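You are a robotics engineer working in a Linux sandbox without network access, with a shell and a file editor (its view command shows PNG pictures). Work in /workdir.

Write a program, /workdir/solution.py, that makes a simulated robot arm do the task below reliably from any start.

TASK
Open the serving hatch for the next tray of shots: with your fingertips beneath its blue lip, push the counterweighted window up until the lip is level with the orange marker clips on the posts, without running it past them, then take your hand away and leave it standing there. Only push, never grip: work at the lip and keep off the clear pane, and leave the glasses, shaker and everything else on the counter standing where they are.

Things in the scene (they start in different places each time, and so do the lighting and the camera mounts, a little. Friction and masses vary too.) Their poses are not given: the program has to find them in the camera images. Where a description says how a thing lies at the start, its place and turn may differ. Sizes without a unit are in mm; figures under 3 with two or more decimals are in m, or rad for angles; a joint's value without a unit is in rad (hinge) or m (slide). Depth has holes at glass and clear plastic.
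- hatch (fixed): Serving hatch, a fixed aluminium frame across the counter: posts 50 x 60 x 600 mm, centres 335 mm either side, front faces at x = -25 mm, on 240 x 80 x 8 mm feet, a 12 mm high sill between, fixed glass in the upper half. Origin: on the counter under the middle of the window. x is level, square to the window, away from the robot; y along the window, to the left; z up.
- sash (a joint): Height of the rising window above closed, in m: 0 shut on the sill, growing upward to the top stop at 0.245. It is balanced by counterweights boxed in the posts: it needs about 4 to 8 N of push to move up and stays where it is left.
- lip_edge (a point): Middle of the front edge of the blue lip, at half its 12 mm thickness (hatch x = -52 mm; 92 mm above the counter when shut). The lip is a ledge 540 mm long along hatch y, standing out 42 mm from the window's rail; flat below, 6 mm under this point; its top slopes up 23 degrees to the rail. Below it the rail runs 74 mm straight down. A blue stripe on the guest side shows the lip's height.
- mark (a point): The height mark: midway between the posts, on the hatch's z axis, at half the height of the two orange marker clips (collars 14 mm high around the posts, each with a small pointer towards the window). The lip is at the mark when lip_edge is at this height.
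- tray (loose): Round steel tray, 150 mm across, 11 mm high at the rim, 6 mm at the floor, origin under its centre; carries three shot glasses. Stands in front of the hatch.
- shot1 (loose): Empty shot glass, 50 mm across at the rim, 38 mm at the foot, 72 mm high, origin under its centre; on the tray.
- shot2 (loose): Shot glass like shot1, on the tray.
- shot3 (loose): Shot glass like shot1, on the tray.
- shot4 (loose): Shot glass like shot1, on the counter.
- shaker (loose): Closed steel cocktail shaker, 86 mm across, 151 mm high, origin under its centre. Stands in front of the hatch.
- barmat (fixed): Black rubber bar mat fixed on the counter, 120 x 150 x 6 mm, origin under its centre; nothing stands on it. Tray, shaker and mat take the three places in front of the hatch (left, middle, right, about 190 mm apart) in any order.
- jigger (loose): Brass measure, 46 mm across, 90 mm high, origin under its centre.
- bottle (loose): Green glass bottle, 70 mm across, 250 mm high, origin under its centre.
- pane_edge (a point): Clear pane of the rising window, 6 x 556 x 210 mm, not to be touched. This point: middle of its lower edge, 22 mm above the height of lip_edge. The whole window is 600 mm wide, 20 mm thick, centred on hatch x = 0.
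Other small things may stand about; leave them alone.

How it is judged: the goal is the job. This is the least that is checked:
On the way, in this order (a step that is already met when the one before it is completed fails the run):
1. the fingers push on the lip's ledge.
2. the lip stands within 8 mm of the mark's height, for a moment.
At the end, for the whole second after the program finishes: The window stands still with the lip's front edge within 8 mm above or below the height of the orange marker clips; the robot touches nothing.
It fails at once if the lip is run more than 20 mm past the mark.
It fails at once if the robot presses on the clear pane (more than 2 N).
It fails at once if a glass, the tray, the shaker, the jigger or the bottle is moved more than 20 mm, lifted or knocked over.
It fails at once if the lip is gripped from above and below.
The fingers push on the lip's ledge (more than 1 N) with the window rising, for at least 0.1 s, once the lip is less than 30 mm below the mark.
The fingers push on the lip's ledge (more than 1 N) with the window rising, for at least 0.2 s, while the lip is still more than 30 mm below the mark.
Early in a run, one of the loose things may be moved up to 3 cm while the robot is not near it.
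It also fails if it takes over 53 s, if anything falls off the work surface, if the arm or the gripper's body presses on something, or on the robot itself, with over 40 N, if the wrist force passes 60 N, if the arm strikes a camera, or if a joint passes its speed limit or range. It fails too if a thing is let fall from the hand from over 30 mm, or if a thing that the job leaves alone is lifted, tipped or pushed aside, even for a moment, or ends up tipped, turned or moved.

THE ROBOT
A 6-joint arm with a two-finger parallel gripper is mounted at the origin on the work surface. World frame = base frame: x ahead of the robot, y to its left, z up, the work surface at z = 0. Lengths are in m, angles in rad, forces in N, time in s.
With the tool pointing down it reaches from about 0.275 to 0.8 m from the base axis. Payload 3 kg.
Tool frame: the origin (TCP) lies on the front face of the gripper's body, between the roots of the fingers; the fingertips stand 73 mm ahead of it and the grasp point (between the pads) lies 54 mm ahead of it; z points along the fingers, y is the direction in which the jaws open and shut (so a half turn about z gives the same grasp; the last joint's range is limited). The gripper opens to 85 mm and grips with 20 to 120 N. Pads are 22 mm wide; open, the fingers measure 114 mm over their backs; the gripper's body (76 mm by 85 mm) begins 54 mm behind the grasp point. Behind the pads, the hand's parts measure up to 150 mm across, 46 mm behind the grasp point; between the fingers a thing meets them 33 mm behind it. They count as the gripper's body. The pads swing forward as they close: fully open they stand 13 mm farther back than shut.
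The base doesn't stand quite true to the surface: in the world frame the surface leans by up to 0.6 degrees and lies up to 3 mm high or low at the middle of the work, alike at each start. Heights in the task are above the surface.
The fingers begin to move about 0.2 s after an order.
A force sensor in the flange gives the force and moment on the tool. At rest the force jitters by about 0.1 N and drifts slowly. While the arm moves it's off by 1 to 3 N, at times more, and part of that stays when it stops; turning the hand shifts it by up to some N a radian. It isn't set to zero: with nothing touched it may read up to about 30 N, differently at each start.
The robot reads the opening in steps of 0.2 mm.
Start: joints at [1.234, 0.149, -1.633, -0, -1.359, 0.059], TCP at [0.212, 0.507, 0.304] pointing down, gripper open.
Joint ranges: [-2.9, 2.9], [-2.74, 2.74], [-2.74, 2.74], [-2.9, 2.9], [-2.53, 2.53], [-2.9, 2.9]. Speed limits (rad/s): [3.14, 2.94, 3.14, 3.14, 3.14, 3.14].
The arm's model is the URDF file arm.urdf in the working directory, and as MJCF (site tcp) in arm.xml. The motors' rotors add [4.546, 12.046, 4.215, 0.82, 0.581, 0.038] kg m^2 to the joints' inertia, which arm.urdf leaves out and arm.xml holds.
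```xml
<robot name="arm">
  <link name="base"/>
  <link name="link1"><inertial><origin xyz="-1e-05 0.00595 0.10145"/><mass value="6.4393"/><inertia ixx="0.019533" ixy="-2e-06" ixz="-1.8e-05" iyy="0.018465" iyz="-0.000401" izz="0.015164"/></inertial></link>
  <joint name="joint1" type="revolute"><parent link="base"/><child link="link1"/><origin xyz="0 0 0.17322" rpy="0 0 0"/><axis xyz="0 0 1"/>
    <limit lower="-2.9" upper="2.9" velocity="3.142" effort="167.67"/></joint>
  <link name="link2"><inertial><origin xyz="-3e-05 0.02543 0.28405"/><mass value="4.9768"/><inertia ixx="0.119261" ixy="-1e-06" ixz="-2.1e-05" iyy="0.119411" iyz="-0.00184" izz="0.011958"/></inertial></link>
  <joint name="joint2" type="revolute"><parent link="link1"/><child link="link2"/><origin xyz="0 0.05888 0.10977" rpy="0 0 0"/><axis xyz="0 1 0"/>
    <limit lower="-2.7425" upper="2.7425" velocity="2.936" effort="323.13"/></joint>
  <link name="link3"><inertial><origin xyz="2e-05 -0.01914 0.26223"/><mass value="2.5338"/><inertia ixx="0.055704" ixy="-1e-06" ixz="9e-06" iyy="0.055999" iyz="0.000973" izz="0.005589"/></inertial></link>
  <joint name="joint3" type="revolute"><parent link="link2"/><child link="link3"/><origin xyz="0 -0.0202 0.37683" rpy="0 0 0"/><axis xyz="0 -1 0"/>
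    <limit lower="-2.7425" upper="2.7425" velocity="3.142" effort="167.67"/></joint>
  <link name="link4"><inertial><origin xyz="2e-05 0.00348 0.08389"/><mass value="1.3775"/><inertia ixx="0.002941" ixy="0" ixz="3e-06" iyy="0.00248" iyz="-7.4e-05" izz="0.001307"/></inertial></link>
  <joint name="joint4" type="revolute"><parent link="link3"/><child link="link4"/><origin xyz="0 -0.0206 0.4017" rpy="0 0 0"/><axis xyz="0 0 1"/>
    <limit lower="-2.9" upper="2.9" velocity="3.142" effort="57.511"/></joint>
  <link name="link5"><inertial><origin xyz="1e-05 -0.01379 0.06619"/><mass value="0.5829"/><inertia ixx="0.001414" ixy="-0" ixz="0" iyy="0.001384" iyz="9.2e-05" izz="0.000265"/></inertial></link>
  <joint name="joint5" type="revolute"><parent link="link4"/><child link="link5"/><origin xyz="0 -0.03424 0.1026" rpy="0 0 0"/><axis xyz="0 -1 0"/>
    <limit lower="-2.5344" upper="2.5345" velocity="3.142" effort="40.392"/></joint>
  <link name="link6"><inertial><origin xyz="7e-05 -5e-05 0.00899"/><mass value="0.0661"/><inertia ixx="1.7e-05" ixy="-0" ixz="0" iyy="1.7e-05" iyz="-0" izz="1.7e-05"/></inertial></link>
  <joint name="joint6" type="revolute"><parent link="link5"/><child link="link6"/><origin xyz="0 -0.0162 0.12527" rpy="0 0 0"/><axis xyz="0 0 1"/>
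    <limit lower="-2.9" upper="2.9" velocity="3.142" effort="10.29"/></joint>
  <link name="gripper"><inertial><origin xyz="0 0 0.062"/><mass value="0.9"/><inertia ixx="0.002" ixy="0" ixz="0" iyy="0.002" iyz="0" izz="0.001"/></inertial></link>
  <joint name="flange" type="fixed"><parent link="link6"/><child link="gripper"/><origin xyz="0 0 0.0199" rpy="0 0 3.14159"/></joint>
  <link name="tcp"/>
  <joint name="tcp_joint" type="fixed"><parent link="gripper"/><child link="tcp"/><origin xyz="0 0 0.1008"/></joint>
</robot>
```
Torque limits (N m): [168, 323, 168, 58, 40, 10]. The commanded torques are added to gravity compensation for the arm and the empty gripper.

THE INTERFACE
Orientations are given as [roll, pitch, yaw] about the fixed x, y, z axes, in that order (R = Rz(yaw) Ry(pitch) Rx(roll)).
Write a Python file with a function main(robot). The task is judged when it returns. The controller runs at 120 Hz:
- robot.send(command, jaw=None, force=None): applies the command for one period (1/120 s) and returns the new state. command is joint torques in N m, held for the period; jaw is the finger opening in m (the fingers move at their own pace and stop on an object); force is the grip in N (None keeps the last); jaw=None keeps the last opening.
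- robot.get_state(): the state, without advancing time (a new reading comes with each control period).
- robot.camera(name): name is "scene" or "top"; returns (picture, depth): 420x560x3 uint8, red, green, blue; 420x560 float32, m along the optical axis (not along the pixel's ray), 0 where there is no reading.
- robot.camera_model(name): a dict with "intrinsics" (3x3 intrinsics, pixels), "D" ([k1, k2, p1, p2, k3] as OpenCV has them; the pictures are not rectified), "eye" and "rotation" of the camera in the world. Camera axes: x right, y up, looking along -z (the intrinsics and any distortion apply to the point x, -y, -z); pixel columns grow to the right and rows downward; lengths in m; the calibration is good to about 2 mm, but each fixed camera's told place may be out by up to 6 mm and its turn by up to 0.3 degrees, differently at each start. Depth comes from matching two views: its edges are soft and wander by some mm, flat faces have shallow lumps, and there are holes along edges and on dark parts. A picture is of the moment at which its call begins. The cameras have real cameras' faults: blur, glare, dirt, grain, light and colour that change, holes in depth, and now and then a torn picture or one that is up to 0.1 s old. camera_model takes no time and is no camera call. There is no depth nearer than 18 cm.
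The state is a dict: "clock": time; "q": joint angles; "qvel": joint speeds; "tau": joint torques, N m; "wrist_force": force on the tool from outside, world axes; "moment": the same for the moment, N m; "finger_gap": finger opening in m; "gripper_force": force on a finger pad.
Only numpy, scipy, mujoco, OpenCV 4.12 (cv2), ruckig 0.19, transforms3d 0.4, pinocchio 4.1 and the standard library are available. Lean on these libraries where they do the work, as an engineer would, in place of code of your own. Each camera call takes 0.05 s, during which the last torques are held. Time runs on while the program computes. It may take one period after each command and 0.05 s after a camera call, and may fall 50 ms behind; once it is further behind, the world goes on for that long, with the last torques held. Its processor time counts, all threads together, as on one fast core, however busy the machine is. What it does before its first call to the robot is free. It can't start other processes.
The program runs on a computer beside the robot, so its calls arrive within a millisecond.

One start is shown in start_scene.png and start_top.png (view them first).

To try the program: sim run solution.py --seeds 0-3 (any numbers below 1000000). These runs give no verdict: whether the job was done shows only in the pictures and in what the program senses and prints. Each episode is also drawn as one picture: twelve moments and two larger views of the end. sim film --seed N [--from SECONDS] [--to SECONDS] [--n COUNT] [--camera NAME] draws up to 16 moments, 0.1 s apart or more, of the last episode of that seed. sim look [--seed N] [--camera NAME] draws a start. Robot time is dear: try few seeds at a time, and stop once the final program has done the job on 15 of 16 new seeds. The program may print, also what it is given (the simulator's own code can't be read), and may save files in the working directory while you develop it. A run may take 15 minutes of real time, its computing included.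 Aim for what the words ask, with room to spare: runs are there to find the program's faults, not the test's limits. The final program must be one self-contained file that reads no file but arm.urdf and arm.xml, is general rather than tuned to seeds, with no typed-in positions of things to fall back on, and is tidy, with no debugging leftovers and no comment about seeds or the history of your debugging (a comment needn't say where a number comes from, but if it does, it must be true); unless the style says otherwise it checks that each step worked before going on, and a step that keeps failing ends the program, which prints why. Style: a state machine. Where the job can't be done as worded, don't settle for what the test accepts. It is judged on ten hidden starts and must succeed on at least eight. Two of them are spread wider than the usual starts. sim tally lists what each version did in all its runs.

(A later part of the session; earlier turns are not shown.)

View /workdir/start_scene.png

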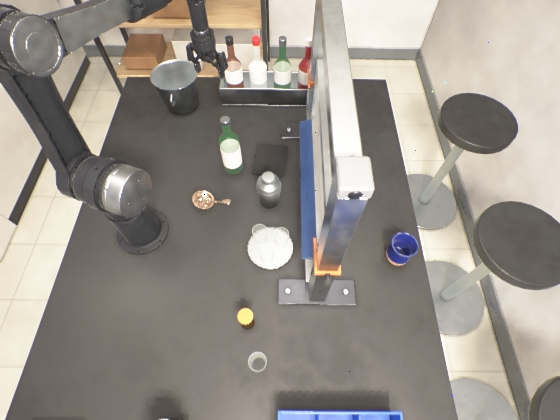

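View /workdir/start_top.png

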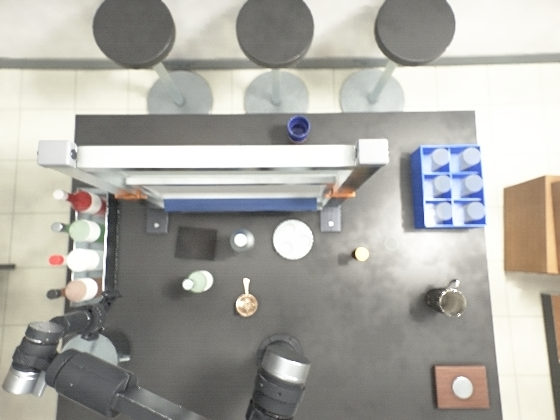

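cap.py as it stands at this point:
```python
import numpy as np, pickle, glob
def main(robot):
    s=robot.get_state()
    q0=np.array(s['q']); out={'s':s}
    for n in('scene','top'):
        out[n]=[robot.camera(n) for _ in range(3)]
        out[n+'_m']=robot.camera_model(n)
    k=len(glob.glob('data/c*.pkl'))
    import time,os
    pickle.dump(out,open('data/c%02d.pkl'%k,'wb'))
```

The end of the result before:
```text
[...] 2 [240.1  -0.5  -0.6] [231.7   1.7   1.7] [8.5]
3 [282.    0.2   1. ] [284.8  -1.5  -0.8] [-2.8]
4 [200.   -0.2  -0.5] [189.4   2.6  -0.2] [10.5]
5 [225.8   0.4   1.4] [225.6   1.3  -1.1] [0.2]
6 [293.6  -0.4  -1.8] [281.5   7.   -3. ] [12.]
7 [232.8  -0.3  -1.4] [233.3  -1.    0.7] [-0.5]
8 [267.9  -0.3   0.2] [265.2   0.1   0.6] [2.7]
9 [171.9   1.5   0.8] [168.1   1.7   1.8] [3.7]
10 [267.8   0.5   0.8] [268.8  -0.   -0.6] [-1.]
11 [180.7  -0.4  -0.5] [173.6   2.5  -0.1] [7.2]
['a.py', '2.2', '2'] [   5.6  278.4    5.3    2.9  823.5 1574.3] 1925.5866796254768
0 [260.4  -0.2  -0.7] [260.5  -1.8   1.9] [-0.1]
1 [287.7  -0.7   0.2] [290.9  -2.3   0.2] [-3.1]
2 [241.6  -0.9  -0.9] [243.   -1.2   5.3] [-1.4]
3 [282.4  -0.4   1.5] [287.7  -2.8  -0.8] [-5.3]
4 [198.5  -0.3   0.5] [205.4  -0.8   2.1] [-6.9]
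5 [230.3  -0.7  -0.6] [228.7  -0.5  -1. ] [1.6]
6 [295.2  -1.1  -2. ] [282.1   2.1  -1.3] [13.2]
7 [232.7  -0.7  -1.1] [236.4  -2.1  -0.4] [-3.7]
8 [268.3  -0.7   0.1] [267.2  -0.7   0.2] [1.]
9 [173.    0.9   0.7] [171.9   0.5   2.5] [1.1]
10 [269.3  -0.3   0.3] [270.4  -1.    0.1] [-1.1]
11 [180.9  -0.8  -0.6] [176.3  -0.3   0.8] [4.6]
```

```bash
cd /workdir; cat > solution.py <<'E'
"""Push the serving hatch's window up until its lip is level with the marker clips.

Both cameras are registered to the hatch's frame and the counter, so that the lip and the
clips are measured on one height scale. The shut fingers go under the lip through the
clearest lane between the things on the counter, and raise it in steps checked by camera.
"""
import itertools
from dataclasses import dataclass

import cv2
import mujoco
import numpy as np
import ruckig
from scipy import ndimage
from scipy.interpolate import CubicSpline
from scipy.optimize import nnls
from scipy.spatial.transform import Rotation

cv2.setNumThreads(1)

DT = 1 / 120
TIME_LIMIT = 53.0
MAX_TRIES = 3

# The hatch, in its own frame (m).
POST_X, POST_INNER, POST_OUTER = 0.025, 0.305, 0.365
FRAME_TOP = 0.600
LIP_X, LIP_HALF_THICKNESS, LIP_SLOPE = -0.052, 0.006, np.tan(np.radians(23))
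LIP_LOWEST, LIP_HIGHEST = 0.092, 0.337
CLIP_HALF_HEIGHT, CLIP_WALL = 0.007, 0.0058
POINTER_TIP, POINTER_HALF_HEIGHT = 0.278, 0.003

# The hand, with the fingers shut (m).
FINGER_LENGTH, FINGER_HALF_HEIGHT, FINGERS_HALF_WIDTH = 0.073, 0.011, 0.0145
WRIST_TO_TIP = 0.319
ARM_PLANE_OFFSET = -0.03236     # sideways, from the base axis to the hand, with joint 4 at zero
WRIST_MIN_RADIUS = 0.255        # any nearer to the base axis, the elbow runs out of range

# The push.
PITCH = np.radians(20)          # of the fingers below level, where the elbow allows it
MAX_SKEW = np.radians(26)       # of the fingers from square to the window
REACH_UNDER = 0.019             # of the fingertips past the lip's edge
STANDOFF = 0.045                # back from there, where the hand goes up and down
ENTRY_GAP = 0.015               # between fingers and lip on the way in and out
TRAVEL_HEIGHT = 0.37
GOOD_CLEARANCE, MIN_CLEARANCE = 0.050, 0.012
LAST_STEP = 0.012
AIM_TOLERANCE, END_TOLERANCE = 0.0015, 0.004
CREEP_SPEED, PUSH_SPEED, FREE_SPEED = 0.012, 0.05, 0.15
FORCE_LIMIT = 22.0


class StepFailed(Exception):
    """A step did not do what it should; the message says why."""


def box_corners(low, high):
    return np.array(list(itertools.product(*zip(low, high))))


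# ---------------------------------------------------------------------------- the arm

class Kinematics:
    """The arm's model: fingertip pose, inverse kinematics, dynamics and covering spheres."""

    # Rows of spheres: body, first centre, last centre, radius, count.
    ARM_SHAPE = [
        ("link1", (0, 0, -0.14), (0, 0, 0.11), 0.095, 4),
        ("link2", (0, 0.03, 0), (0, 0.03, 0.377), 0.085, 6),
        ("link3", (0, -0.03, 0), (0, -0.02, 0.40), 0.070, 8),
        ("link4", (0, 0, 0), (0, 0, 0.103), 0.062, 3),
        ("link5", (0, 0, 0), (0, -0.016, 0.04), 0.060, 2),
    ]
    # The same for the hand and flange, from the fingertips, in the tool's axes.
    HAND_SHAPE = [
        ((0, 0, -0.008), (0, 0, -0.036), 0.019, 3),
        ((0, -0.018, -0.055), (0, 0.018, -0.055), 0.024, 2),
        ((0, -0.042, -0.088), (0, 0.042, -0.088), 0.028, 2),
        ((0, 0, -0.100), (0, 0, -0.260), 0.048, 6),
    ]

    def __init__(self):
        self.model = mujoco.MjModel.from_xml_path("arm.xml")
        self.data = mujoco.MjData(self.model)
        self.site = self.model.site("tcp").id
        rows = [(self.model.body(name).id, centre, radius)
                for name, first, last, radius, count in self.ARM_SHAPE
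                for centre in np.linspace(first, last, count)]
        self.arm_bodies, self.arm_centres, arm_radii = map(np.array, zip(*rows))
        rows = [(centre, radius) for first, last, radius, count in self.HAND_SHAPE
                for centre in np.linspace(first, last, count)]
        self.hand_centres, self.hand_radii = map(np.array, zip(*rows))
        self.radii = np.concatenate([arm_radii, self.hand_radii])

    def tip_pose(self, q):
        self.data.qpos[:] = q
        mujoco.mj_kinematics(self.model, self.data)
        axes = self.data.site_xmat[self.site].reshape(3, 3).copy()
        return self.data.site_xpos[self.site] + FINGER_LENGTH * axes[:, 2], axes

    def spheres(self, q):
        """World centres of the spheres whose sizes are self.radii."""
        tip, axes = self.tip_pose(q)
        link_axes = self.data.xmat[self.arm_bodies].reshape(-1, 3, 3)
        arm = self.data.xpos[self.arm_bodies] + np.einsum("nij,nj->ni", link_axes, self.arm_centres)
        return np.vstack([arm, tip + self.hand_centres @ axes.T])

    def solve(self, position, axes, seed):
        """Joint angles near the seed that put the fingertips at the given pose."""
        q = np.array(seed, float)
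        jacobian = np.zeros((6, 6))
        for _ in range(40):
            tip, tip_axes = self.tip_pose(q)
            error = np.r_[position - tip, Rotation.from_matrix(axes @ tip_axes.T).as_rotvec()]
            if np.abs(error).max() < 2e-5:
                if np.all(np.abs(q) < self.model.jnt_range[:, 1] - 0.05):
                    return q
                break
            mujoco.mj_comPos(self.model, self.data)
            mujoco.mj_jac(self.model, self.data, jacobian[:3], jacobian[3:], tip,
                          self.model.site_bodyid[self.site])
            step = np.linalg.solve(jacobian.T @ jacobian + 1e-5 * np.eye(6), jacobian.T @ error)
            q += step * min(1.0, 0.3 / np.abs(step).max())
        raise StepFailed("a pose is out of the arm's reach")

    def trace(self, poses, seed):
        """The joint path through closely spaced poses; it must be free of jumps."""
        path = []
        for position, axes in poses:
            path.append(self.solve(position, axes, path[-1] if path else seed))
        if np.abs(np.diff(path, axis=0)).max() > 0.25:
            raise StepFailed("the path passes too near a singularity")
        return np.array(path)

    def inertia_torque(self, q, qvel, qacc):
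        """Inverse dynamics, less the gravity torque that the robot adds itself."""
        self.model.opt.gravity[:] = 0
        self.data.qpos[:], self.data.qvel[:], self.data.qacc[:] = q, qvel, qacc
        self.model.opt.disableflags |= int(mujoco.mjtDisableBit.mjDSBL_CONSTRAINT)
        mujoco.mj_inverse(self.model, self.data)
        return self.data.qfrc_inverse.copy()


class Arm:
    """Computed-torque servo that follows joint paths and stops on an unexpected force."""

    KP, KD, KI = 620.0, 42.0, 2500.0
    TORQUE_LIMITS = 0.8 * np.array([168, 323, 168, 58, 40, 10])
    JOINT_SPEED, JOINT_ACCELERATION = 1.1, 2.5

    def __init__(self, robot, kinematics):
        self.robot, self.kinematics = robot, kinematics
        self.state = robot.get_state()
        self.target = np.array(self.state["q"])
        self.integral = np.zeros(6)
        self.force = np.array(self.state["wrist_force"])

    @property
    def clock(self):
        return self.robot.get_state()["clock"]

    def servo(self, q, qvel=0.0, qacc=0.0):
        state = self.robot.get_state()
        error = q - state["q"]
        self.integral = np.clip(self.integral + self.KI * error * DT, -25, 25)
        wanted = qacc + self.KP * error + self.KD * (qvel - state["qvel"]) + self.integral
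        self.send(self.kinematics.inertia_torque(state["q"], state["qvel"], wanted))
        self.target = q

    def send(self, torque):
        torque = np.clip(torque, -self.TORQUE_LIMITS, self.TORQUE_LIMITS)
        self.state = self.robot.send(torque, jaw=0.0, force=20.0)
        self.force += 0.25 * (self.state["wrist_force"] - self.force)

    def hold(self, seconds):
        for _ in range(round(seconds / DT)):
            self.servo(self.target)

    def rest(self):
        """Leave the arm on gravity compensation alone, ahead of a long computation."""
        self.integral[:] = 0
        self.send(np.zeros(6))

    def follow(self, path, shortest_time=0.0):
        """Move through evenly spaced joint waypoints, taking at least shortest_time."""
        spline = CubicSpline(np.linspace(0, 1, len(path)), path)
        stretch = max(np.abs(spline(np.linspace(0, 1, 50), 1)).max(), 1e-6)
        speed = 1 / max(shortest_time, stretch / self.JOINT_SPEED)
        limits = ruckig.InputParameter(1)
        limits.current_position, limits.target_position = [0.0], [1.0]
        limits.max_velocity = [speed]
        limits.max_acceleration = [min(self.JOINT_ACCELERATION / stretch, 4 * speed)]
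        limits.max_jerk = [8 * limits.max_acceleration[0]]
        timing = ruckig.Trajectory(1)
        ruckig.Ruckig(1).calculate(limits, timing)

        force_before = self.force.copy()
        for t in np.arange(DT, timing.duration + DT, DT):
            (s,), (ds,), (dds,) = timing.at_time(min(t, timing.duration))
            self.servo(spline(s), spline(s, 1) * ds, spline(s, 2) * ds ** 2 + spline(s, 1) * dds)
            if np.linalg.norm(self.force - force_before) > FORCE_LIMIT:
                self.target = np.array(self.state["q"])
                self.integral[:] = 0
                self.hold(0.3)
                raise StepFailed("the hand met an unexpected force")
        self.hold(0.15)
        reached, wanted = (self.kinematics.tip_pose(q)[0] for q in (self.state["q"], path[-1]))
        if np.linalg.norm(reached - wanted) > 0.005:
            raise StepFailed("the hand did not get to where it was sent")


# ---------------------------------------------------------------------------- seeing

class Camera:
    """A fixed camera and, once registered, its pose and depth scale in the hatch's frame."""

    # Flat faces used for registration: outward normal's axis and sign, offset along that
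    # axis, the box in which its points are looked for, and the fit's accuracy on it.
    FACES = [
        (2, 1, 0.0, (-0.5, -0.5, -0.012), (0.15, 0.5, 0.012), 0.0002),
        (2, 1, FRAME_TOP, (-0.015, -0.27, 0.585), (0.015, 0.27, 0.615), 0.0005),
        (0, -1, -POST_X, (-0.045, 0.315, 0.05), (-0.005, 0.355, 0.56), 0.001),
        (0, -1, -POST_X, (-0.045, -0.355, 0.05), (-0.005, -0.315, 0.56), 0.001),
        (0, -1, -POST_X, (-0.045, -0.28, 0.568), (-0.005, 0.28, 0.588), 0.001),
        (1, -1, POST_INNER, (-0.015, 0.285, 0.42), (0.012, 0.325, 0.55), 0.001),
        (1, 1, -POST_INNER, (-0.015, -0.325, 0.42), (0.012, -0.285, 0.55), 0.001),
        (1, -1, -POST_OUTER, (-0.015, -0.385, 0.05), (0.015, -0.345, 0.56), 0.001),
    ]

    def __init__(self, robot, name, colour_blur, best_mark_error):
        self.robot, self.name = robot, name
        self.colour_blur, self.best_mark_error = colour_blur, best_mark_error
        model = robot.camera_model(name)
        self.intrinsics, self.distortion = np.array(model["intrinsics"]), np.array(model["D"])
        self.world_eye = np.array(model["eye"])
        self.world_axes = Rotation.from_euler("xyz", model["rotation"]).as_matrix() * [1, -1, -1]
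        pixels = np.stack(np.meshgrid(np.arange(560.0), np.arange(420.0)), -1)
        flat = cv2.undistortPoints(pixels.reshape(-1, 1, 2), self.intrinsics, self.distortion)
        self.rays = np.dstack([flat.reshape(pixels.shape), np.ones(pixels.shape[:2])])
        self.eye, self.axes, self.depth_scale = self.world_eye, self.world_axes, 1.0
        self.shift_error = np.zeros(2)
        self.picture = self.depth = None

    def grab(self, arm):
        frame = self.robot.camera(self.name)
        arm.hold(0.05)
        return frame

    def expose(self, arm, count):
        """Keep the median of several frames, which drops grain, torn frames and stray holes."""
        pictures, depths = zip(*(self.grab(arm) for _ in range(count)))
        arm.rest()
        self.picture = np.sort(pictures, axis=0)[count // 2]
        depths = np.sort(depths, axis=0)
        holes = (depths == 0).sum(axis=0)
        middle = np.minimum((holes + count) // 2, count - 1)
        self.depth = np.take_along_axis(depths, middle[None], axis=0)[0] * (holes <= count // 2)

    def points(self, depth):
        """The point seen by each pixel; NaN at holes."""
        distance = np.where(depth > 0, depth * self.depth_scale, np.nan)
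        return self.eye + (self.rays * distance[..., None]) @ self.axes.T

    def project(self, points):
        """Pixel coordinates of points, and their distances along the optical axis."""
        local = (points - self.eye) @ self.axes
        x, y = local[..., 0] / local[..., 2], local[..., 1] / local[..., 2]
        k1, k2, p1, p2, k3 = self.distortion
        r2 = np.minimum(x * x + y * y, 1.5)
        radial = 1 + r2 * (k1 + r2 * (k2 + r2 * k3))
        bent = np.stack([x * radial + 2 * p1 * x * y + p2 * (r2 + 2 * x * x),
                         y * radial + 2 * p2 * x * y + p1 * (r2 + 2 * y * y)], -1)
        return bent * np.diag(self.intrinsics)[:2] + self.intrinsics[:2, 2], local[..., 2]

    def level(self):
        """Start from the told pose, and correct it so that the counter is the plane z = 0."""
        self.eye, self.axes, self.depth_scale = self.world_eye, self.world_axes, 1.0
        cloud = self.points(self.depth)[::3, ::3].reshape(-1, 3)
        cloud = cloud[np.abs(cloud[:, 2]) < 0.03]
        if len(cloud) < 1000:
            raise StepFailed(f"the {self.name} camera does not see the counter")
        terms = np.c_[cloud[:, :2], np.ones(len(cloud))]
        keep = np.ones(len(cloud), bool)
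        for band in (0.012, 0.006, 0.005):
            plane = np.linalg.lstsq(terms[keep], cloud[keep, 2], rcond=None)[0]
            keep = np.abs(cloud[:, 2] - terms @ plane) < band
        self.change_frame(np.array([0, 0, plane[2]]),
                          Rotation.from_rotvec([plane[1], -plane[0], 0]).as_matrix())

    def change_frame(self, origin, axes):
        self.eye, self.axes = (self.eye - origin) @ axes, axes.T @ self.axes

    def register(self):
        """Refine pose and depth scale by fitting the depth image to the hatch's faces."""
        cloud = self.points(self.depth)
        near_frame = (np.abs(cloud[..., 0]) < 0.07) & (cloud[..., 2] > 0.03)
        near_frame[::3, ::3] |= np.abs(cloud[::3, ::3, 2]) < 0.02
        local = (self.rays * self.depth[..., None])[near_frame]
        prior = np.diag(1 / np.array([0.01, 0.01, 0.01, 0.008, 0.008, 0.02, 0.02]) ** 2)
        for _ in range(7):
            offsets = self.depth_scale * local @ self.axes.T
            cloud = self.eye + offsets
            normal_matrix, gradient, seen = prior.copy(), np.zeros(7), set()
            for axis, sign, offset, low, high, accuracy in self.FACES:
                on_face = np.all((cloud > low) & (cloud < high), axis=1)
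                if sign * (self.eye[axis] - offset) < 0.02 or on_face.sum() < 20:
                    continue
                seen.add((axis, offset))
                miss = cloud[on_face, axis] - offset
                weight = 1 / (1 + (miss / 0.003) ** 2) / max(len(miss), 100) / accuracy ** 2
                rows = self.motion_rows(offsets[on_face], axis)
                normal_matrix += rows.T @ (rows * weight[:, None])
                gradient += rows.T @ (miss * weight)
            # The top bar's centre line still gives x when the front faces are seen edge-on.
            on_bar = (np.abs(cloud[:, 2] - FRAME_TOP) < 0.004) & (np.abs(cloud[:, 0]) < 0.05)
            for y in (-0.2, 0.0, 0.2):
                piece = on_bar & (np.abs(cloud[:, 1] - y) < 0.06)
                if piece.sum() > 100:
                    row = self.motion_rows(offsets[piece].mean(axis=0, keepdims=True), 0)[0] / 0.004
                    normal_matrix += np.outer(row, row)
                    gradient += row * cloud[piece, 0].mean() / 0.004
            step = -np.linalg.solve(normal_matrix, gradient)
            self.axes = Rotation.from_rotvec(step[:3]).as_matrix() @ self.axes
            self.eye = self.eye + step[3:6]
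            self.depth_scale *= 1 + step[6]
        if not {(2, 0.0), (2, FRAME_TOP)} <= seen or abs(self.depth_scale - 1) > 0.03:
            raise StepFailed(f"the {self.name} camera's depth does not fit the hatch")
        middle = np.array([[0, 0, FRAME_TOP / 2]]) - self.eye
        rows = np.vstack([self.motion_rows(middle, axis) for axis in (0, 1)])
        self.shift_error = np.sqrt(np.diag(rows @ np.linalg.solve(normal_matrix, rows.T)))

    @staticmethod
    def motion_rows(offsets, axis):
        """How points move along an axis with the camera's turn, shift and depth scale."""
        normal = np.tile(np.eye(3)[axis], (len(offsets), 1))
        return np.c_[np.cross(offsets, normal), normal, offsets[:, axis]]

    def hatch_in_world(self):
        axes = self.world_axes @ self.axes.T
        return self.world_eye - axes @ self.eye, axes

    def lip_height(self, depth, hand_y=np.inf):
        """Height of the lip's edge, from the points on its sloping top; None if unseen."""
        x, y, z = self.points(depth).reshape(-1, 3).T
        on_top = (np.abs(x + 0.031) < 0.011) & (np.abs(y) < 0.24) & (np.abs(y - hand_y) > 0.06)
        heights = (z - (x - LIP_X) * LIP_SLOPE - LIP_HALF_THICKNESS)[on_top]
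        counts, edges = np.histogram(heights, np.arange(LIP_LOWEST - 0.02, LIP_HIGHEST + 0.02, 0.002))
        peak = edges[np.argmax(np.convolve(counts, np.ones(5), "same"))] + 0.001
        heights = heights[np.abs(heights - peak) < 0.008]
        return np.median(heights) if len(heights) >= 120 else None


@dataclass
class Hatch:
    """The hatch's pose in the world."""
    origin: np.ndarray
    axes: np.ndarray

    def to_world(self, points):
        return self.origin + points @ self.axes.T

    def from_world(self, points):
        return (points - self.origin) @ self.axes

    @property
    def yaw(self):
        return np.arctan2(self.axes[1, 0], self.axes[0, 0])


def find_top_bar(camera):
    """Rough hatch frame, from the long level bar at the height of the frame's top."""
    cloud = camera.points(camera.depth)
    band = (np.abs(cloud[..., 2] - FRAME_TOP) < 0.014).astype(np.uint8)
    band = cv2.morphologyEx(band, cv2.MORPH_CLOSE, np.ones((3, 3)))
    labels, count = ndimage.label(cv2.morphologyEx(band, cv2.MORPH_OPEN, np.ones((7, 7))))
    for label in range(1, count + 1):
        bar = cloud[(labels == label) & (camera.depth > 0)][:, :2]
        if len(bar) < 1000:
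            continue
        across = np.linalg.eigh(np.cov(bar.T))[1][:, 0]
        across *= np.sign(across @ bar.mean(axis=0))
        axes = Rotation.from_euler("z", np.arctan2(across[1], across[0])).as_matrix()
        x, y = (bar @ axes[:2, :2]).T
        right, left = np.percentile(y, [0.2, 99.8])
        if not (0.5 < left - right < 0.7 and x.std() < 0.025):
            continue
        # The end farther from the camera may be cut off by the picture's border.
        camera_y = camera.eye @ axes[:, 1]
        middle = left - POST_INNER if left - camera_y < camera_y - right else right + POST_INNER
        return axes @ [np.median(x), middle, 0], axes
    raise StepFailed("the hatch's top bar was not found")


def locate_hatch(top, scene):
    """Register both cameras to the hatch, and return the mean of their views of its pose."""
    for camera in (top, scene):
        camera.level()
    rough = find_top_bar(top)
    for camera in (top, scene):
        camera.change_frame(*rough)
        camera.register()
    origins, axes = zip(*(camera.hatch_in_world() for camera in (top, scene)))
    if np.linalg.norm(origins[0] - origins[1]) > 0.03:
        raise StepFailed("the cameras disagree about where the hatch is")
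    return Hatch(np.mean(origins, axis=0), Rotation.from_matrix(axes).mean().as_matrix())


class ClipView:
    """One marker clip in one camera, compared with a drawing of it at a trial height.

    The glossy post mirrors the clip's orange upward, so the drawing includes that glow, and
    both sides are high-pass filtered to leave the clip's sharp outline.
    """

    OVERSAMPLING = 6
    GLOW_BANDS = np.array([0, 0.01, 0.02, 0.035, 0.055, 0.08, 0.12, 0.3])

    def __init__(self, camera, orange, side, height):
        self.camera, self.mirror = camera, np.array([1, side, 1])
        around = box_corners((-0.035, 0.275, height - 0.025), (0.035, 0.375, height + 0.025))
        pixels = camera.project(around * self.mirror)[0]
        size = np.array(orange.shape[::-1])
        self.low = np.clip(pixels.min(axis=0).astype(int) - 4, 0, size - 8)
        self.high = np.clip(pixels.max(axis=0).astype(int) + 6, self.low + 8, size)
        self.patch = high_pass(orange[self.low[1]:self.high[1], self.low[0]:self.high[0]]).ravel()
        middles = (self.GLOW_BANDS[1:] + self.GLOW_BANDS[:-1]) / 2
        self.palette = np.zeros((3 + len(middles), 4), np.float32)
        self.palette[1, 0] = self.palette[2, 1] = 1
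        self.palette[3:, 2:] = np.exp(-middles[:, None] / [0.02, 0.06])

    def residual(self, height, dx, dy):
        """What the drawing leaves unexplained; dx and dy shift the hatch sideways."""
        top, front = height + CLIP_HALF_HEIGHT, POST_X + CLIP_WALL
        glow = top + self.GLOW_BANDS
        # Painted in this order: collar, window's stile, pointer, post above, top bar.
        boxes = [(1, (-front, POST_INNER - CLIP_WALL, height - CLIP_HALF_HEIGHT),
                  (front, POST_OUTER + CLIP_WALL, top)),
                 (0, (-0.01, 0.2, top - 0.02), (0.01, 0.3, 0.38)),
                 (2, (-front, POINTER_TIP, height - POINTER_HALF_HEIGHT),
                  (-POST_X, POST_INNER, height + POINTER_HALF_HEIGHT))]
        boxes += [(3 + i, (-POST_X, POST_INNER, glow[i]), (POST_X, POST_OUTER, glow[i + 1]))
                  for i in range(len(glow) - 1)]
        boxes.append((0, (-POST_X, -POST_OUTER, FRAME_TOP - 0.04), (POST_X, POST_OUTER, FRAME_TOP)))
        corners = np.array([box_corners(low, high) for _, low, high in boxes])
        pixels = self.camera.project(corners * self.mirror + [dx, dy, 0])[0]
        pixels = (pixels - self.low + 0.5) * self.OVERSAMPLING - 0.5
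        size = self.high - self.low
        labels = np.zeros(size[::-1] * self.OVERSAMPLING, np.uint8)
        for (label, _, _), outline in zip(boxes, np.round(pixels * 16).astype(np.int32)):
            cv2.fillConvexPoly(labels, cv2.convexHull(outline), label, shift=4)
        layers = cv2.resize(self.palette.take(labels, axis=0), tuple(size), interpolation=cv2.INTER_AREA)
        layers = high_pass(cv2.GaussianBlur(layers, (0, 0), self.camera.colour_blur)).reshape(-1, 4)
        return self.patch - layers @ nnls(layers, self.patch)[0]


def high_pass(image):
    return image - cv2.GaussianBlur(image, (0, 0), 2.0)


def orangeness(picture):
    red, green, blue = np.moveaxis((picture.astype(np.float32) / 255) ** 1.8, -1, 0)
    return np.maximum(red - np.maximum(blue, (green + blue) / 2), 0)


def rough_mark(cameras, oranges):
    """The height at which the clips' front bars fall on the most orange, over all views."""
    heights = np.arange(LIP_LOWEST, LIP_HIGHEST + 0.02, 0.002)
    score = np.zeros(len(heights))
    for (camera, orange), side in itertools.product(zip(cameras, oranges), (1, -1)):
        ys, zs = np.meshgrid(side * np.linspace(POINTER_TIP, POST_OUTER, 24), heights)
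        bars = np.dstack([np.full_like(ys, -POST_X - CLIP_WALL / 2), ys, zs])
        pixels = camera.project(bars)[0].astype(np.float32)
        ridge = cv2.remap(high_pass(orange), pixels, None, cv2.INTER_LINEAR).mean(axis=1)
        score += ridge / max(ridge.max(), 0.02)
    if score.max() < 1.0:
        raise StepFailed("the orange clips were not found")
    return heights[np.argmax(score)]


def fit_mark(camera, orange, rough):
    """One camera's estimate of the clips' height, and its standard error."""
    views = [ClipView(camera, orange, side, rough) for side in (1, -1)]
    trials = rough + np.arange(-0.016, 0.017, 0.004)
    unexplained = [sum(np.log(np.mean(view.residual(height, 0, 0) ** 2) + 1e-9) for view in views)
                   for height in trials]
    fit = np.array([trials[np.argmin(unexplained)], 0, 0])
    prior = np.diag(np.r_[1 / 0.05 ** 2, 1 / (camera.shift_error ** 2 + 0.0007 ** 2)])
    for _ in range(4):
        normal_matrix, gradient = prior.copy(), prior @ (fit - [rough, 0, 0])
        for view in views:
            residual = view.residual(*fit)
            rows = np.stack([(view.residual(*(fit + step)) - view.residual(*(fit - step))) / (2 * step.sum())
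                             for step in np.diag([0.002, 0.0007, 0.0007])], axis=1)
            # Neighbouring pixels err together, so each counts for only part of a sample.
            variance = 25 * np.mean(residual ** 2) + 1e-6
            normal_matrix += rows.T @ rows / variance
            gradient += rows.T @ residual / variance
        fit -= np.linalg.solve(normal_matrix, gradient)
    return fit[0], np.hypot(np.sqrt(np.linalg.inv(normal_matrix)[0, 0]), camera.best_mark_error)


def locate_mark(cameras):
    oranges = [orangeness(camera.picture) for camera in cameras]
    rough = rough_mark(cameras, oranges)
    heights, errors = np.transpose([fit_mark(*pair, rough) for pair in zip(cameras, oranges)])
    error = np.sum(errors ** -2.0) ** -0.5
    if error > 0.005 or np.ptp(heights) > 3.5 * np.linalg.norm(errors):
        raise StepFailed(f"the clips' height is unclear: the cameras give {np.round(heights, 3)} m")
    return np.average(heights, weights=errors ** -2.0), error


class Obstacles:
    """Distance to the space in front of the hatch that neither camera sees through.

    Glass leaves holes in both depth images, so it is caught along with everything solid.
    """

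    CELL = 0.008
    LOW, HIGH = np.array([-0.62, -0.66, 0.022]), np.array([LIP_X - 0.016, 0.66, 0.33])

    def __init__(self, cameras, hatch, arm_centres, arm_radii):
        self.hatch = hatch
        steps = [np.arange(low, high, self.CELL, dtype=np.float32) for low, high in zip(self.LOW, self.HIGH)]
        grid = np.stack(np.meshgrid(*steps, indexing="ij"), -1)
        self.blocked = np.ones(grid.shape[:3], bool)
        for camera in cameras:
            pixels, distance = camera.project(grid[self.blocked])
            depth = np.pad(cv2.erode(camera.depth, np.ones((3, 3))), 1) * camera.depth_scale
            column, row = np.clip(np.round(pixels) + 1, 0, np.array(depth.shape[::-1]) - 1).astype(int).T
            self.blocked[self.blocked] = depth[row, column] < distance + 0.008
        cells = grid[self.blocked]
        foreign = np.ones(len(cells), bool)
        for centre, radius in zip(hatch.from_world(arm_centres), arm_radii):
            foreign &= np.linalg.norm(cells - centre, axis=1) > radius + 0.04
        self.blocked[self.blocked] = foreign
        # Things stand on the counter: specks afloat in the air are depth noise.
        labels, _ = ndimage.label(self.blocked, np.ones((3, 3, 3)))
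        self.blocked &= np.isin(labels, labels[:, :, :3]) | (np.bincount(labels.ravel())[labels] > 30)
        self.distance = ndimage.distance_transform_edt(~self.blocked, sampling=self.CELL) - self.CELL / 2

    def clearance(self, centres, radii):
        """The least gap between any of the spheres (world centres) and an obstacle."""
        points = self.hatch.from_world(centres)
        inside = np.clip(points, self.LOW, self.HIGH)
        index = np.moveaxis((inside - self.LOW) / self.CELL, -1, 0)
        distance = ndimage.map_coordinates(self.distance, index, order=1, mode="nearest")
        return np.min(np.hypot(distance, np.linalg.norm(points - inside, axis=-1)) - radii)


# ---------------------------------------------------------------------------- planning

class Lane:
    """The upright plane in which the hand works, meeting the lip at hatch y.

    A place in it is (back, height): how far the fingertips are drawn back from their place
    under the lip, and their height above the counter. The hand points along the plane, which
    is turned by `turn` from the arm's own plane.
    """

    def __init__(self, hatch, y, turn):
        self.y, self.turn = y, turn
        x = LIP_X + REACH_UNDER
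        for _ in range(3):
            self.foot = hatch.to_world(np.array([x, y, 0]))
            self.azimuth = (np.arctan2(self.foot[1], self.foot[0])
                            - np.arcsin(ARM_PLANE_OFFSET / np.linalg.norm(self.foot[:2])))
            heading = self.azimuth + turn
            self.skew = heading - hatch.yaw
            self.forward = np.array([np.cos(heading), np.sin(heading), 0])
            pitch = self.pitch(0.0)
            corner_lead = (FINGER_HALF_HEIGHT * np.sin(pitch) * np.cos(self.skew)
                           + FINGERS_HALF_WIDTH * abs(np.sin(self.skew)))
            x = LIP_X + REACH_UNDER - corner_lead
        # How far the lip's edge stands above the fingertips when it rests on the fingers.
        self.lip_above_tip = (LIP_HALF_THICKNESS + FINGER_HALF_HEIGHT * np.cos(pitch)
                              + REACH_UNDER * np.tan(pitch) / np.cos(self.skew))

    def pitch(self, back):
        """The flattest pitch at which the wrist keeps its distance from the base."""
        tip = self.foot - back * self.forward
        along = tip @ self.forward
        aside_squared = tip[:2] @ tip[:2] - along ** 2
        room = along - np.sqrt(max(WRIST_MIN_RADIUS ** 2 - aside_squared, 0))
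        return max(PITCH, np.arccos(np.clip(room / WRIST_TO_TIP, 0, 1)))

    def poses(self, start, end, spacing=0.008):
        count = max(3, int(np.linalg.norm(np.subtract(end, start)) / spacing) + 2)
        jaws = np.array([self.forward[1], -self.forward[0], 0])
        for back, height in np.linspace(start, end, count):
            pitch = self.pitch(back)
            fingers = self.forward * np.cos(pitch) - [0, 0, np.sin(pitch)]
            above = self.forward * np.sin(pitch) + [0, 0, np.cos(pitch)]
            yield self.foot - back * self.forward + [0, 0, height], np.c_[above, jaws, fingers]

    def entry_height(self, lip):
        return lip - self.lip_above_tip - ENTRY_GAP

    def legs(self, lip, mark):
        """The straight moves of the job, outward from the fingers' place under the lip."""
        low, high = self.entry_height(lip), mark - self.lip_above_tip + 0.005
        return [((0, low), (STANDOFF, low)), ((STANDOFF, low), (STANDOFF, TRAVEL_HEIGHT)),
                ((0, low), (0, high)), ((0, high - ENTRY_GAP), (STANDOFF, high - ENTRY_GAP))]

    def score(self, clearance):
        """Clearance counts first; then a square, flat hand, a straight wrist and the middle."""
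        return (min(clearance, GOOD_CLEARANCE) + 0.1 * min(clearance, 2 * GOOD_CLEARANCE)
                - 0.02 * self.skew ** 2 - 0.02 * self.pitch(0.0) - 0.002 * bool(self.turn)
                - 0.01 * abs(self.y))


def plan_lane(kinematics, hatch, obstacles, lip, mark, home):
    """The best lane, the joint angles at its top, and its clearance."""
    candidates = []
    for y, turn in itertools.product(np.linspace(-0.22, 0.22, 23), np.radians([0, -16, 16, -24, 24, -34, 34])):
        lane = Lane(hatch, y, turn)
        if abs(lane.skew) <= MAX_SKEW:
            hand = [tip + kinematics.hand_centres @ axes.T
                    for leg in lane.legs(lip, mark)[:3] for tip, axes in lane.poses(*leg, spacing=0.04)]
            candidates.append((lane.score(obstacles.clearance(np.array(hand), kinematics.hand_radii)), lane))

    best_score, best = -np.inf, None
    moving = kinematics.radii < 0.08
    for hand_score, lane in sorted(candidates, key=lambda pair: -pair[0])[:30]:
        if hand_score <= best_score:
            break
        way_out, way_up, push, release = lane.legs(lip, mark)
        try:
            way_out = kinematics.trace(lane.poses(*way_out), [lane.azimuth, 0.2, -2.4, 0, 0.7, 0])
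            way_up = kinematics.trace(lane.poses(*way_up), way_out[-1])
            push = kinematics.trace(lane.poses(*push), way_out[0])
            release = kinematics.trace(lane.poses(*release), push[-2])
        except StepFailed:
            continue
        transit = np.array([kinematics.spheres(q) for q in np.linspace(home, way_up[-1], 40)])
        work = np.array([kinematics.spheres(q) for q in np.vstack([way_out, way_up, push, release])[::2]])
        clearance = obstacles.clearance(np.vstack([transit, work])[:, moving], kinematics.radii[moving])
        clear_of_hatch = np.max(hatch.from_world(transit)[..., 0] + kinematics.radii) < LIP_X - 0.005
        if clear_of_hatch and clearance >= MIN_CLEARANCE and lane.score(clearance) > best_score:
            best_score, best = lane.score(clearance), (lane, way_up[-1], clearance)
    if best is None:
        raise StepFailed("there is no clear way to the lip")
    return best


# ---------------------------------------------------------------------------- the job

class OpenHatch:
    """The state machine. Each state checks its own result and returns the next state."""

    def __init__(self, robot, kinematics):
        self.kinematics = kinematics
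        self.arm = Arm(robot, kinematics)
        self.top = Camera(robot, "top", colour_blur=1.6, best_mark_error=0.003)
        self.scene = Camera(robot, "scene", colour_blur=0.9, best_mark_error=0.001)
        self.cameras = (self.top, self.scene)
        self.hatch = self.lane = self.home = self.lane_top = None
        self.lip = self.mark = None
        self.place = None       # of the fingertips in the lane, while they are in it

    def run(self):
        # Where to go on after a state has failed; a failure in any other state ends the job.
        recovery = {self.survey: self.survey, self.plan: self.plan, self.insert: self.withdraw,
                    self.engage: self.withdraw, self.push: self.withdraw, self.verify: self.verify}
        failures = dict.fromkeys(recovery, 0)
        state = self.survey
        while state:
            try:
                if self.arm.clock > TIME_LIMIT - 6 and state in (self.survey, self.plan, self.insert):
                    return self.give_up("there is no time left")
                state = state()
            except StepFailed as failure:
                self.report(f"{state.__name__} failed: {failure}")
                failures[state] = failures.get(state, 0) + 1
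                if state not in recovery or failures[state] >= MAX_TRIES:
                    return self.give_up(f"{state.__name__} could not be done: {failure}")
                state = recovery[state]
        self.report("done")

    def give_up(self, reason):
        self.report(f"giving up, {reason}")
        if self.place and self.place[0] < STANDOFF:
            try:
                self.withdraw()
            except StepFailed as failure:
                self.report(f"the hand could not be withdrawn: {failure}")
        self.arm.hold(0.2)

    def report(self, message):
        print(f"[{self.arm.clock:5.1f} s] {message}")

    def move(self, back, height, speed):
        """Move the fingertips in a straight line within the lane."""
        start, end = self.place, (back, height)
        path = self.kinematics.trace(self.lane.poses(start, end), self.arm.target)
        try:
            self.arm.follow(path, np.linalg.norm(np.subtract(end, start)) / speed)
        except StepFailed:
            offset = self.kinematics.tip_pose(self.arm.target)[0] - self.lane.foot
            self.place = (-offset @ self.lane.forward, offset[2])
            raise
        self.place = end

    def measure_lip(self):
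        """Update the lip's height from fresh depth images."""
        readings = []
        for camera in self.cameras:
            heights = [camera.lip_height(camera.grab(self.arm)[1], self.lane.y) for _ in range(3)]
            heights = [height for height in heights if height is not None]
            if len(heights) >= 2:
                readings.append(np.median(heights))
        self.lip = self.agreed_lip(readings)

    @staticmethod
    def agreed_lip(readings):
        if not readings or np.ptp(readings) > 0.008:
            raise StepFailed(f"the lip's height is unclear: the cameras give {np.round(readings, 3)} m")
        return np.mean(readings)

    def survey(self):
        """Find the hatch, the lip and the mark."""
        for camera in self.cameras:
            camera.expose(self.arm, 7)
        self.hatch = locate_hatch(self.top, self.scene)
        readings = [camera.lip_height(camera.depth) for camera in self.cameras]
        self.lip = self.agreed_lip([height for height in readings if height is not None])
        self.mark, error = locate_mark(self.cameras)
        self.report(f"lip at {self.lip * 1e3:.1f} mm, mark at {self.mark * 1e3:.1f} +/- {error * 1e3:.1f} mm")
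        if self.mark < self.lip + END_TOLERANCE:
            raise StepFailed("the mark is not above the lip")
        return self.rise

    def rise(self):
        """Lift the hand straight up, above everything that stands on the counter."""
        self.arm.target = np.array(self.arm.robot.get_state()["q"])
        tip, axes = self.kinematics.tip_pose(self.arm.target)
        poses = [(point, axes) for point in np.linspace(tip, [*tip[:2], TRAVEL_HEIGHT], 12)]
        self.arm.follow(self.kinematics.trace(poses, self.arm.target), 1.0)
        self.home = self.arm.target
        if self.arm.state["finger_gap"] > 0.003:
            raise StepFailed("the fingers did not shut")
        return self.plan

    def plan(self):
        """Take a fresh look at the counter and choose the lane."""
        for camera in self.cameras:
            camera.expose(self.arm, 3)
        obstacles = Obstacles(self.cameras, self.hatch, self.kinematics.spheres(self.home), self.kinematics.radii)
        self.lane, self.lane_top, clearance = plan_lane(
            self.kinematics, self.hatch, obstacles, self.lip, self.mark, self.home)
        self.report(f"lane at y = {self.lane.y * 1e3:.0f} mm, {np.degrees(self.lane.skew):.0f} deg from square, "
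                    f"{clearance * 1e3:.0f} mm clear")
        return self.approach

    def approach(self):
        """Swing over to the top of the lane."""
        self.arm.follow(np.array([self.arm.robot.get_state()["q"], self.lane_top]))
        self.place = (STANDOFF, TRAVEL_HEIGHT)
        return self.insert

    def insert(self):
        """Go down in front of the lip, and slide the fingertips beneath it."""
        height = self.lane.entry_height(self.lip)
        self.move(STANDOFF, height, FREE_SPEED)
        force_before = self.arm.force.copy()
        self.move(0.0, height, PUSH_SPEED)
        if np.linalg.norm(self.arm.force - force_before) > 8.0:
            raise StepFailed("the fingers ran into something beneath the lip")
        return self.engage

    def engage(self):
        """Creep up until the cameras show the lip riding on the fingers."""
        start = self.lip
        step = min(0.008, (self.mark - start) / 2)
        for rise in (ENTRY_GAP + step / 2, step, step, step):
            self.move(0.0, self.place[1] + rise, CREEP_SPEED)
            self.measure_lip()
            if self.lip - start > min(0.0025, step):
                self.report(f"lip engaged, at {self.lip * 1e3:.1f} mm")
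                return self.push
        raise StepFailed("the lip did not move")

    def push(self):
        """Raise the lip to a little short of the mark, then creep up by what is measured."""
        before, remaining = self.lip, self.mark - self.lip
        if remaining < AIM_TOLERANCE:
            return self.withdraw
        far = remaining > 1.5 * LAST_STEP
        rise = remaining - LAST_STEP if far else remaining
        self.move(0.0, self.place[1] + rise, PUSH_SPEED if far else CREEP_SPEED)
        self.measure_lip()
        self.report(f"pushed {rise * 1e3:.1f} mm, lip at {self.lip * 1e3:.1f} mm")
        lag = rise - (self.lip - before)
        if lag > 0.008 or self.place[1] + self.lane.lip_above_tip > self.lip + 0.018:
            raise StepFailed("the lip is not keeping up with the fingers")
        return self.push

    def withdraw(self):
        """Lower the fingers off the lip and draw them out from under it."""
        height = min(self.place[1], self.lane.entry_height(self.lip) + ENTRY_GAP / 2) 
        self.move(self.place[0], height - 0.002, PUSH_SPEED / 2)
        self.move(STANDOFF, self.place[1], PUSH_SPEED)
        return self.verify

    def verify(self):
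        """See where the window stands by itself, and push again if it is low."""
        self.measure_lip()
        miss = self.lip - self.mark
        self.report(f"hand off, lip {miss * 1e3:+.1f} mm from the mark")
        if miss > END_TOLERANCE:
            raise StepFailed("the lip stands above the mark")
        return self.insert if miss < -END_TOLERANCE else self.park

    def park(self):
        """Take the hand away by the way it came."""
        if self.arm.clock < TIME_LIMIT - 8:
            self.move(STANDOFF, TRAVEL_HEIGHT, FREE_SPEED)
            self.arm.follow(np.array([self.arm.target, self.home]))
            self.place = None
        self.arm.hold(0.2)
        return None


def main(robot):
    OpenHatch(robot, Kinematics()).run()
E
cat > off.py <<'E'
import sys,time,pickle,glob,numpy as np,cv2
import solution as S
np.set_printoptions(precision=1,suppress=True,linewidth=170)
class FR:
    def __init__(s,d): s.d=d; s.i=0
    def camera_model(s,n): return s.d[n+'_m']
    def camera(s,n): s.i+=1; return s.d[n][s.i%len(s.d[n])]
class FA:
    def hold(s,t): pass
    def rest(s): pass
K=S.Kinematics(); tiles=[]
for f in sorted(glob.glob(sys.argv[1])):
    d=pickle.load(open(f,'rb')); r=FR(d)
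    top=S.Camera(r,'top',1.6,.003); sc=S.Camera(r,'scene',.9,.001); cams=(top,sc); T=[time.process_time()]
    try:
        for c in cams: c.expose(FA(),len(d[c.name]))
        T.append(time.process_time())
        H=S.locate_hatch(top,sc); T.append(time.process_time())
        lips=[c.lip_height(c.depth) for c in cams]
        org=[S.orangeness(c.picture) for c in cams]; ro=S.rough_mark(cams,org); ms=np.array([S.fit_mark(c,o,ro) for c,o in zip(cams,org)]); T.append(time.process_time())
        mark=np.average(ms[:,0],weights=ms[:,1]**-2)
        print(f[5:-4],H.origin*1e3,'%.1f'%np.degrees(H.yaw),'lip',np.array(lips,float)*1e3,'rough %.0f'%(ro*1e3),ms.ravel()*1e3,'se',sc.shift_error*1e3,end=' ')
        q=d['s']['q']; tip,ax=K.tip_pose(q); home=K.solve(np.r_[tip[:2],S.TRAVEL_HEIGHT],ax,q)
        O=S.Obstacles(cams,H,K.spheres(q),K.radii); T.append(time.process_time())
        hm=(O.blocked*(np.arange(O.blocked.shape[2])*.008+.022)).max(2); im=cv2.applyColorMap((hm/.33*255).astype('u1'),cv2.COLORMAP_TURBO); im[hm==0]=40
        im=cv2.resize(np.pad(im,((0,8),(0,0),(0,0))),None,fx=3,fy=3,interpolation=cv2.INTER_NEAREST); tiles.append(im)
        lane,qt,cl=S.plan_lane(K,H,O,lips[0],mark,home); T.append(time.process_time())
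        print('| y %.2f turn %.0f skew %.0f pitch %.0f cl %.0f'%(lane.y,*np.degrees([lane.turn,lane.skew,lane.pitch(0)]),cl*1e3),qt,np.diff(T).round(1))
        tip,ax=next(lane.poses((0,lane.entry_height(lips[0])),(0,.3))); qq=K.solve(tip,ax,[lane.azimuth,.2,-2.4,0,.7,0])
        for c,rr in list(zip(H.from_world(K.spheres(qq)),K.radii))[-18:]:
            p=((c-O.LOW)/.008+.5)*3; cv2.circle(im,(int(p[1]),int(p[0])),int(rr/.008*3),(255,255,255),1)
    except S.StepFailed as e: print(f,'FAIL',e)
tiles=[t[::-1,::-1] for t in tiles]; tiles+=[tiles[0]*0]*(-len(tiles)%3)
cv2.imwrite('ob.png',np.vstack([np.hstack(tiles[i:i+3]) for i in range(0,len(tiles),3)]))
E
export OMP_NUM_THREADS=1 OPENBLAS_NUM_THREADS=1; python3 off.py 'data/c*.pkl'
```

View /workdir/ob.png

```text
c00 [581.  -61.7   3.7] -6.9 lip [117.6 117.5] rough 254 [256.    3.5 260.    1.3] se [1.  1.2] | y 0.18 turn -16 skew 6 pitch 20 cl 38 [ 0.3 -0.7 -2.4  2.4  0.4 -2.3] [0.1 0.2 0.2 0.3 0.2]
c01 [670.9  -2.3  -0.9] 6.2 lip [118.  118.1] rough 288 [288.5   3.5 288.3   1.2] se [0.6 0.8] data/c01.pkl FAIL there is no clear way to the lip
c02 [ 651.5 -112.     1.3] 1.2 lip [127.8 128.5] rough 240 [238.    4.2 241.2   1.9] se [0.7 0.9] data/c02.pkl FAIL there is no clear way to the lip
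c03 [708.   79.    0.5] -5.8 lip [134.5 134.2] rough 280 [285.6   3.3 282.2   1.3] se [0.7 0.8] data/c03.pkl FAIL there is no clear way to the lip
c04 [657.   79.    4.5] -5.6 lip [104.8 105.1] rough 202 [200.3   3.8 198.5   1.7] se [0.6 1. ] | y 0.02 turn -16 skew 2 pitch 20 cl 30 [ 0.3 -0.5 -2.3  2.1  0.4 -2. ] [0.1 0.2 0.1 0.2 0.4]
c05 [670.6 136.4   0.1] -2.9 lip [92.9 93.2] rough 226 [227.2   3.7 229.7   1.6] se [0.6 0.8] data/c05.pkl FAIL there is no clear way to the lip
c06 [645.1 -97.7   2.4] 3.8 lip [92.1 91.3] rough 298 [287.9   5.  293.7   1.4] se [0.6 0.9] data/c06.pkl FAIL there is no clear way to the lip
c07 [661.2  47.9   0.6] 3.8 lip [96.3 95.3] rough 232 [234.2   3.3 232.3   1.3] se [0.7 0.8] data/c07.pkl FAIL there is no clear way to the lip
c08 [596.6 -74.4   3.1] -1.5 lip [124.8 125. ] rough 266 [265.3   3.6 268.4   1.2] se [0.6 1. ] | y 0.00 turn 0 skew -3 pitch 20 cl 35 [-0.1 -0.7 -2.3 -0.  -0.6  0. ] [0.1 0.2 0.1 0.2 0.2]
data/c09.pkl FAIL the hatch's top bar was not found
c10 [641.4  37.6   3. ] -4.9 lip [111.4 112.3] rough 266 [269.8   3.4 269.6   1.3] se [0.6 0.9] | y 0.16 turn -16 skew 10 pitch 20 cl 21 [ 0.4 -0.5 -2.2  2.1  0.4 -2. ] [0.1 0.2 0.1 0.2 0.1]
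data/c11.pkl FAIL the hatch's top bar was not found
```

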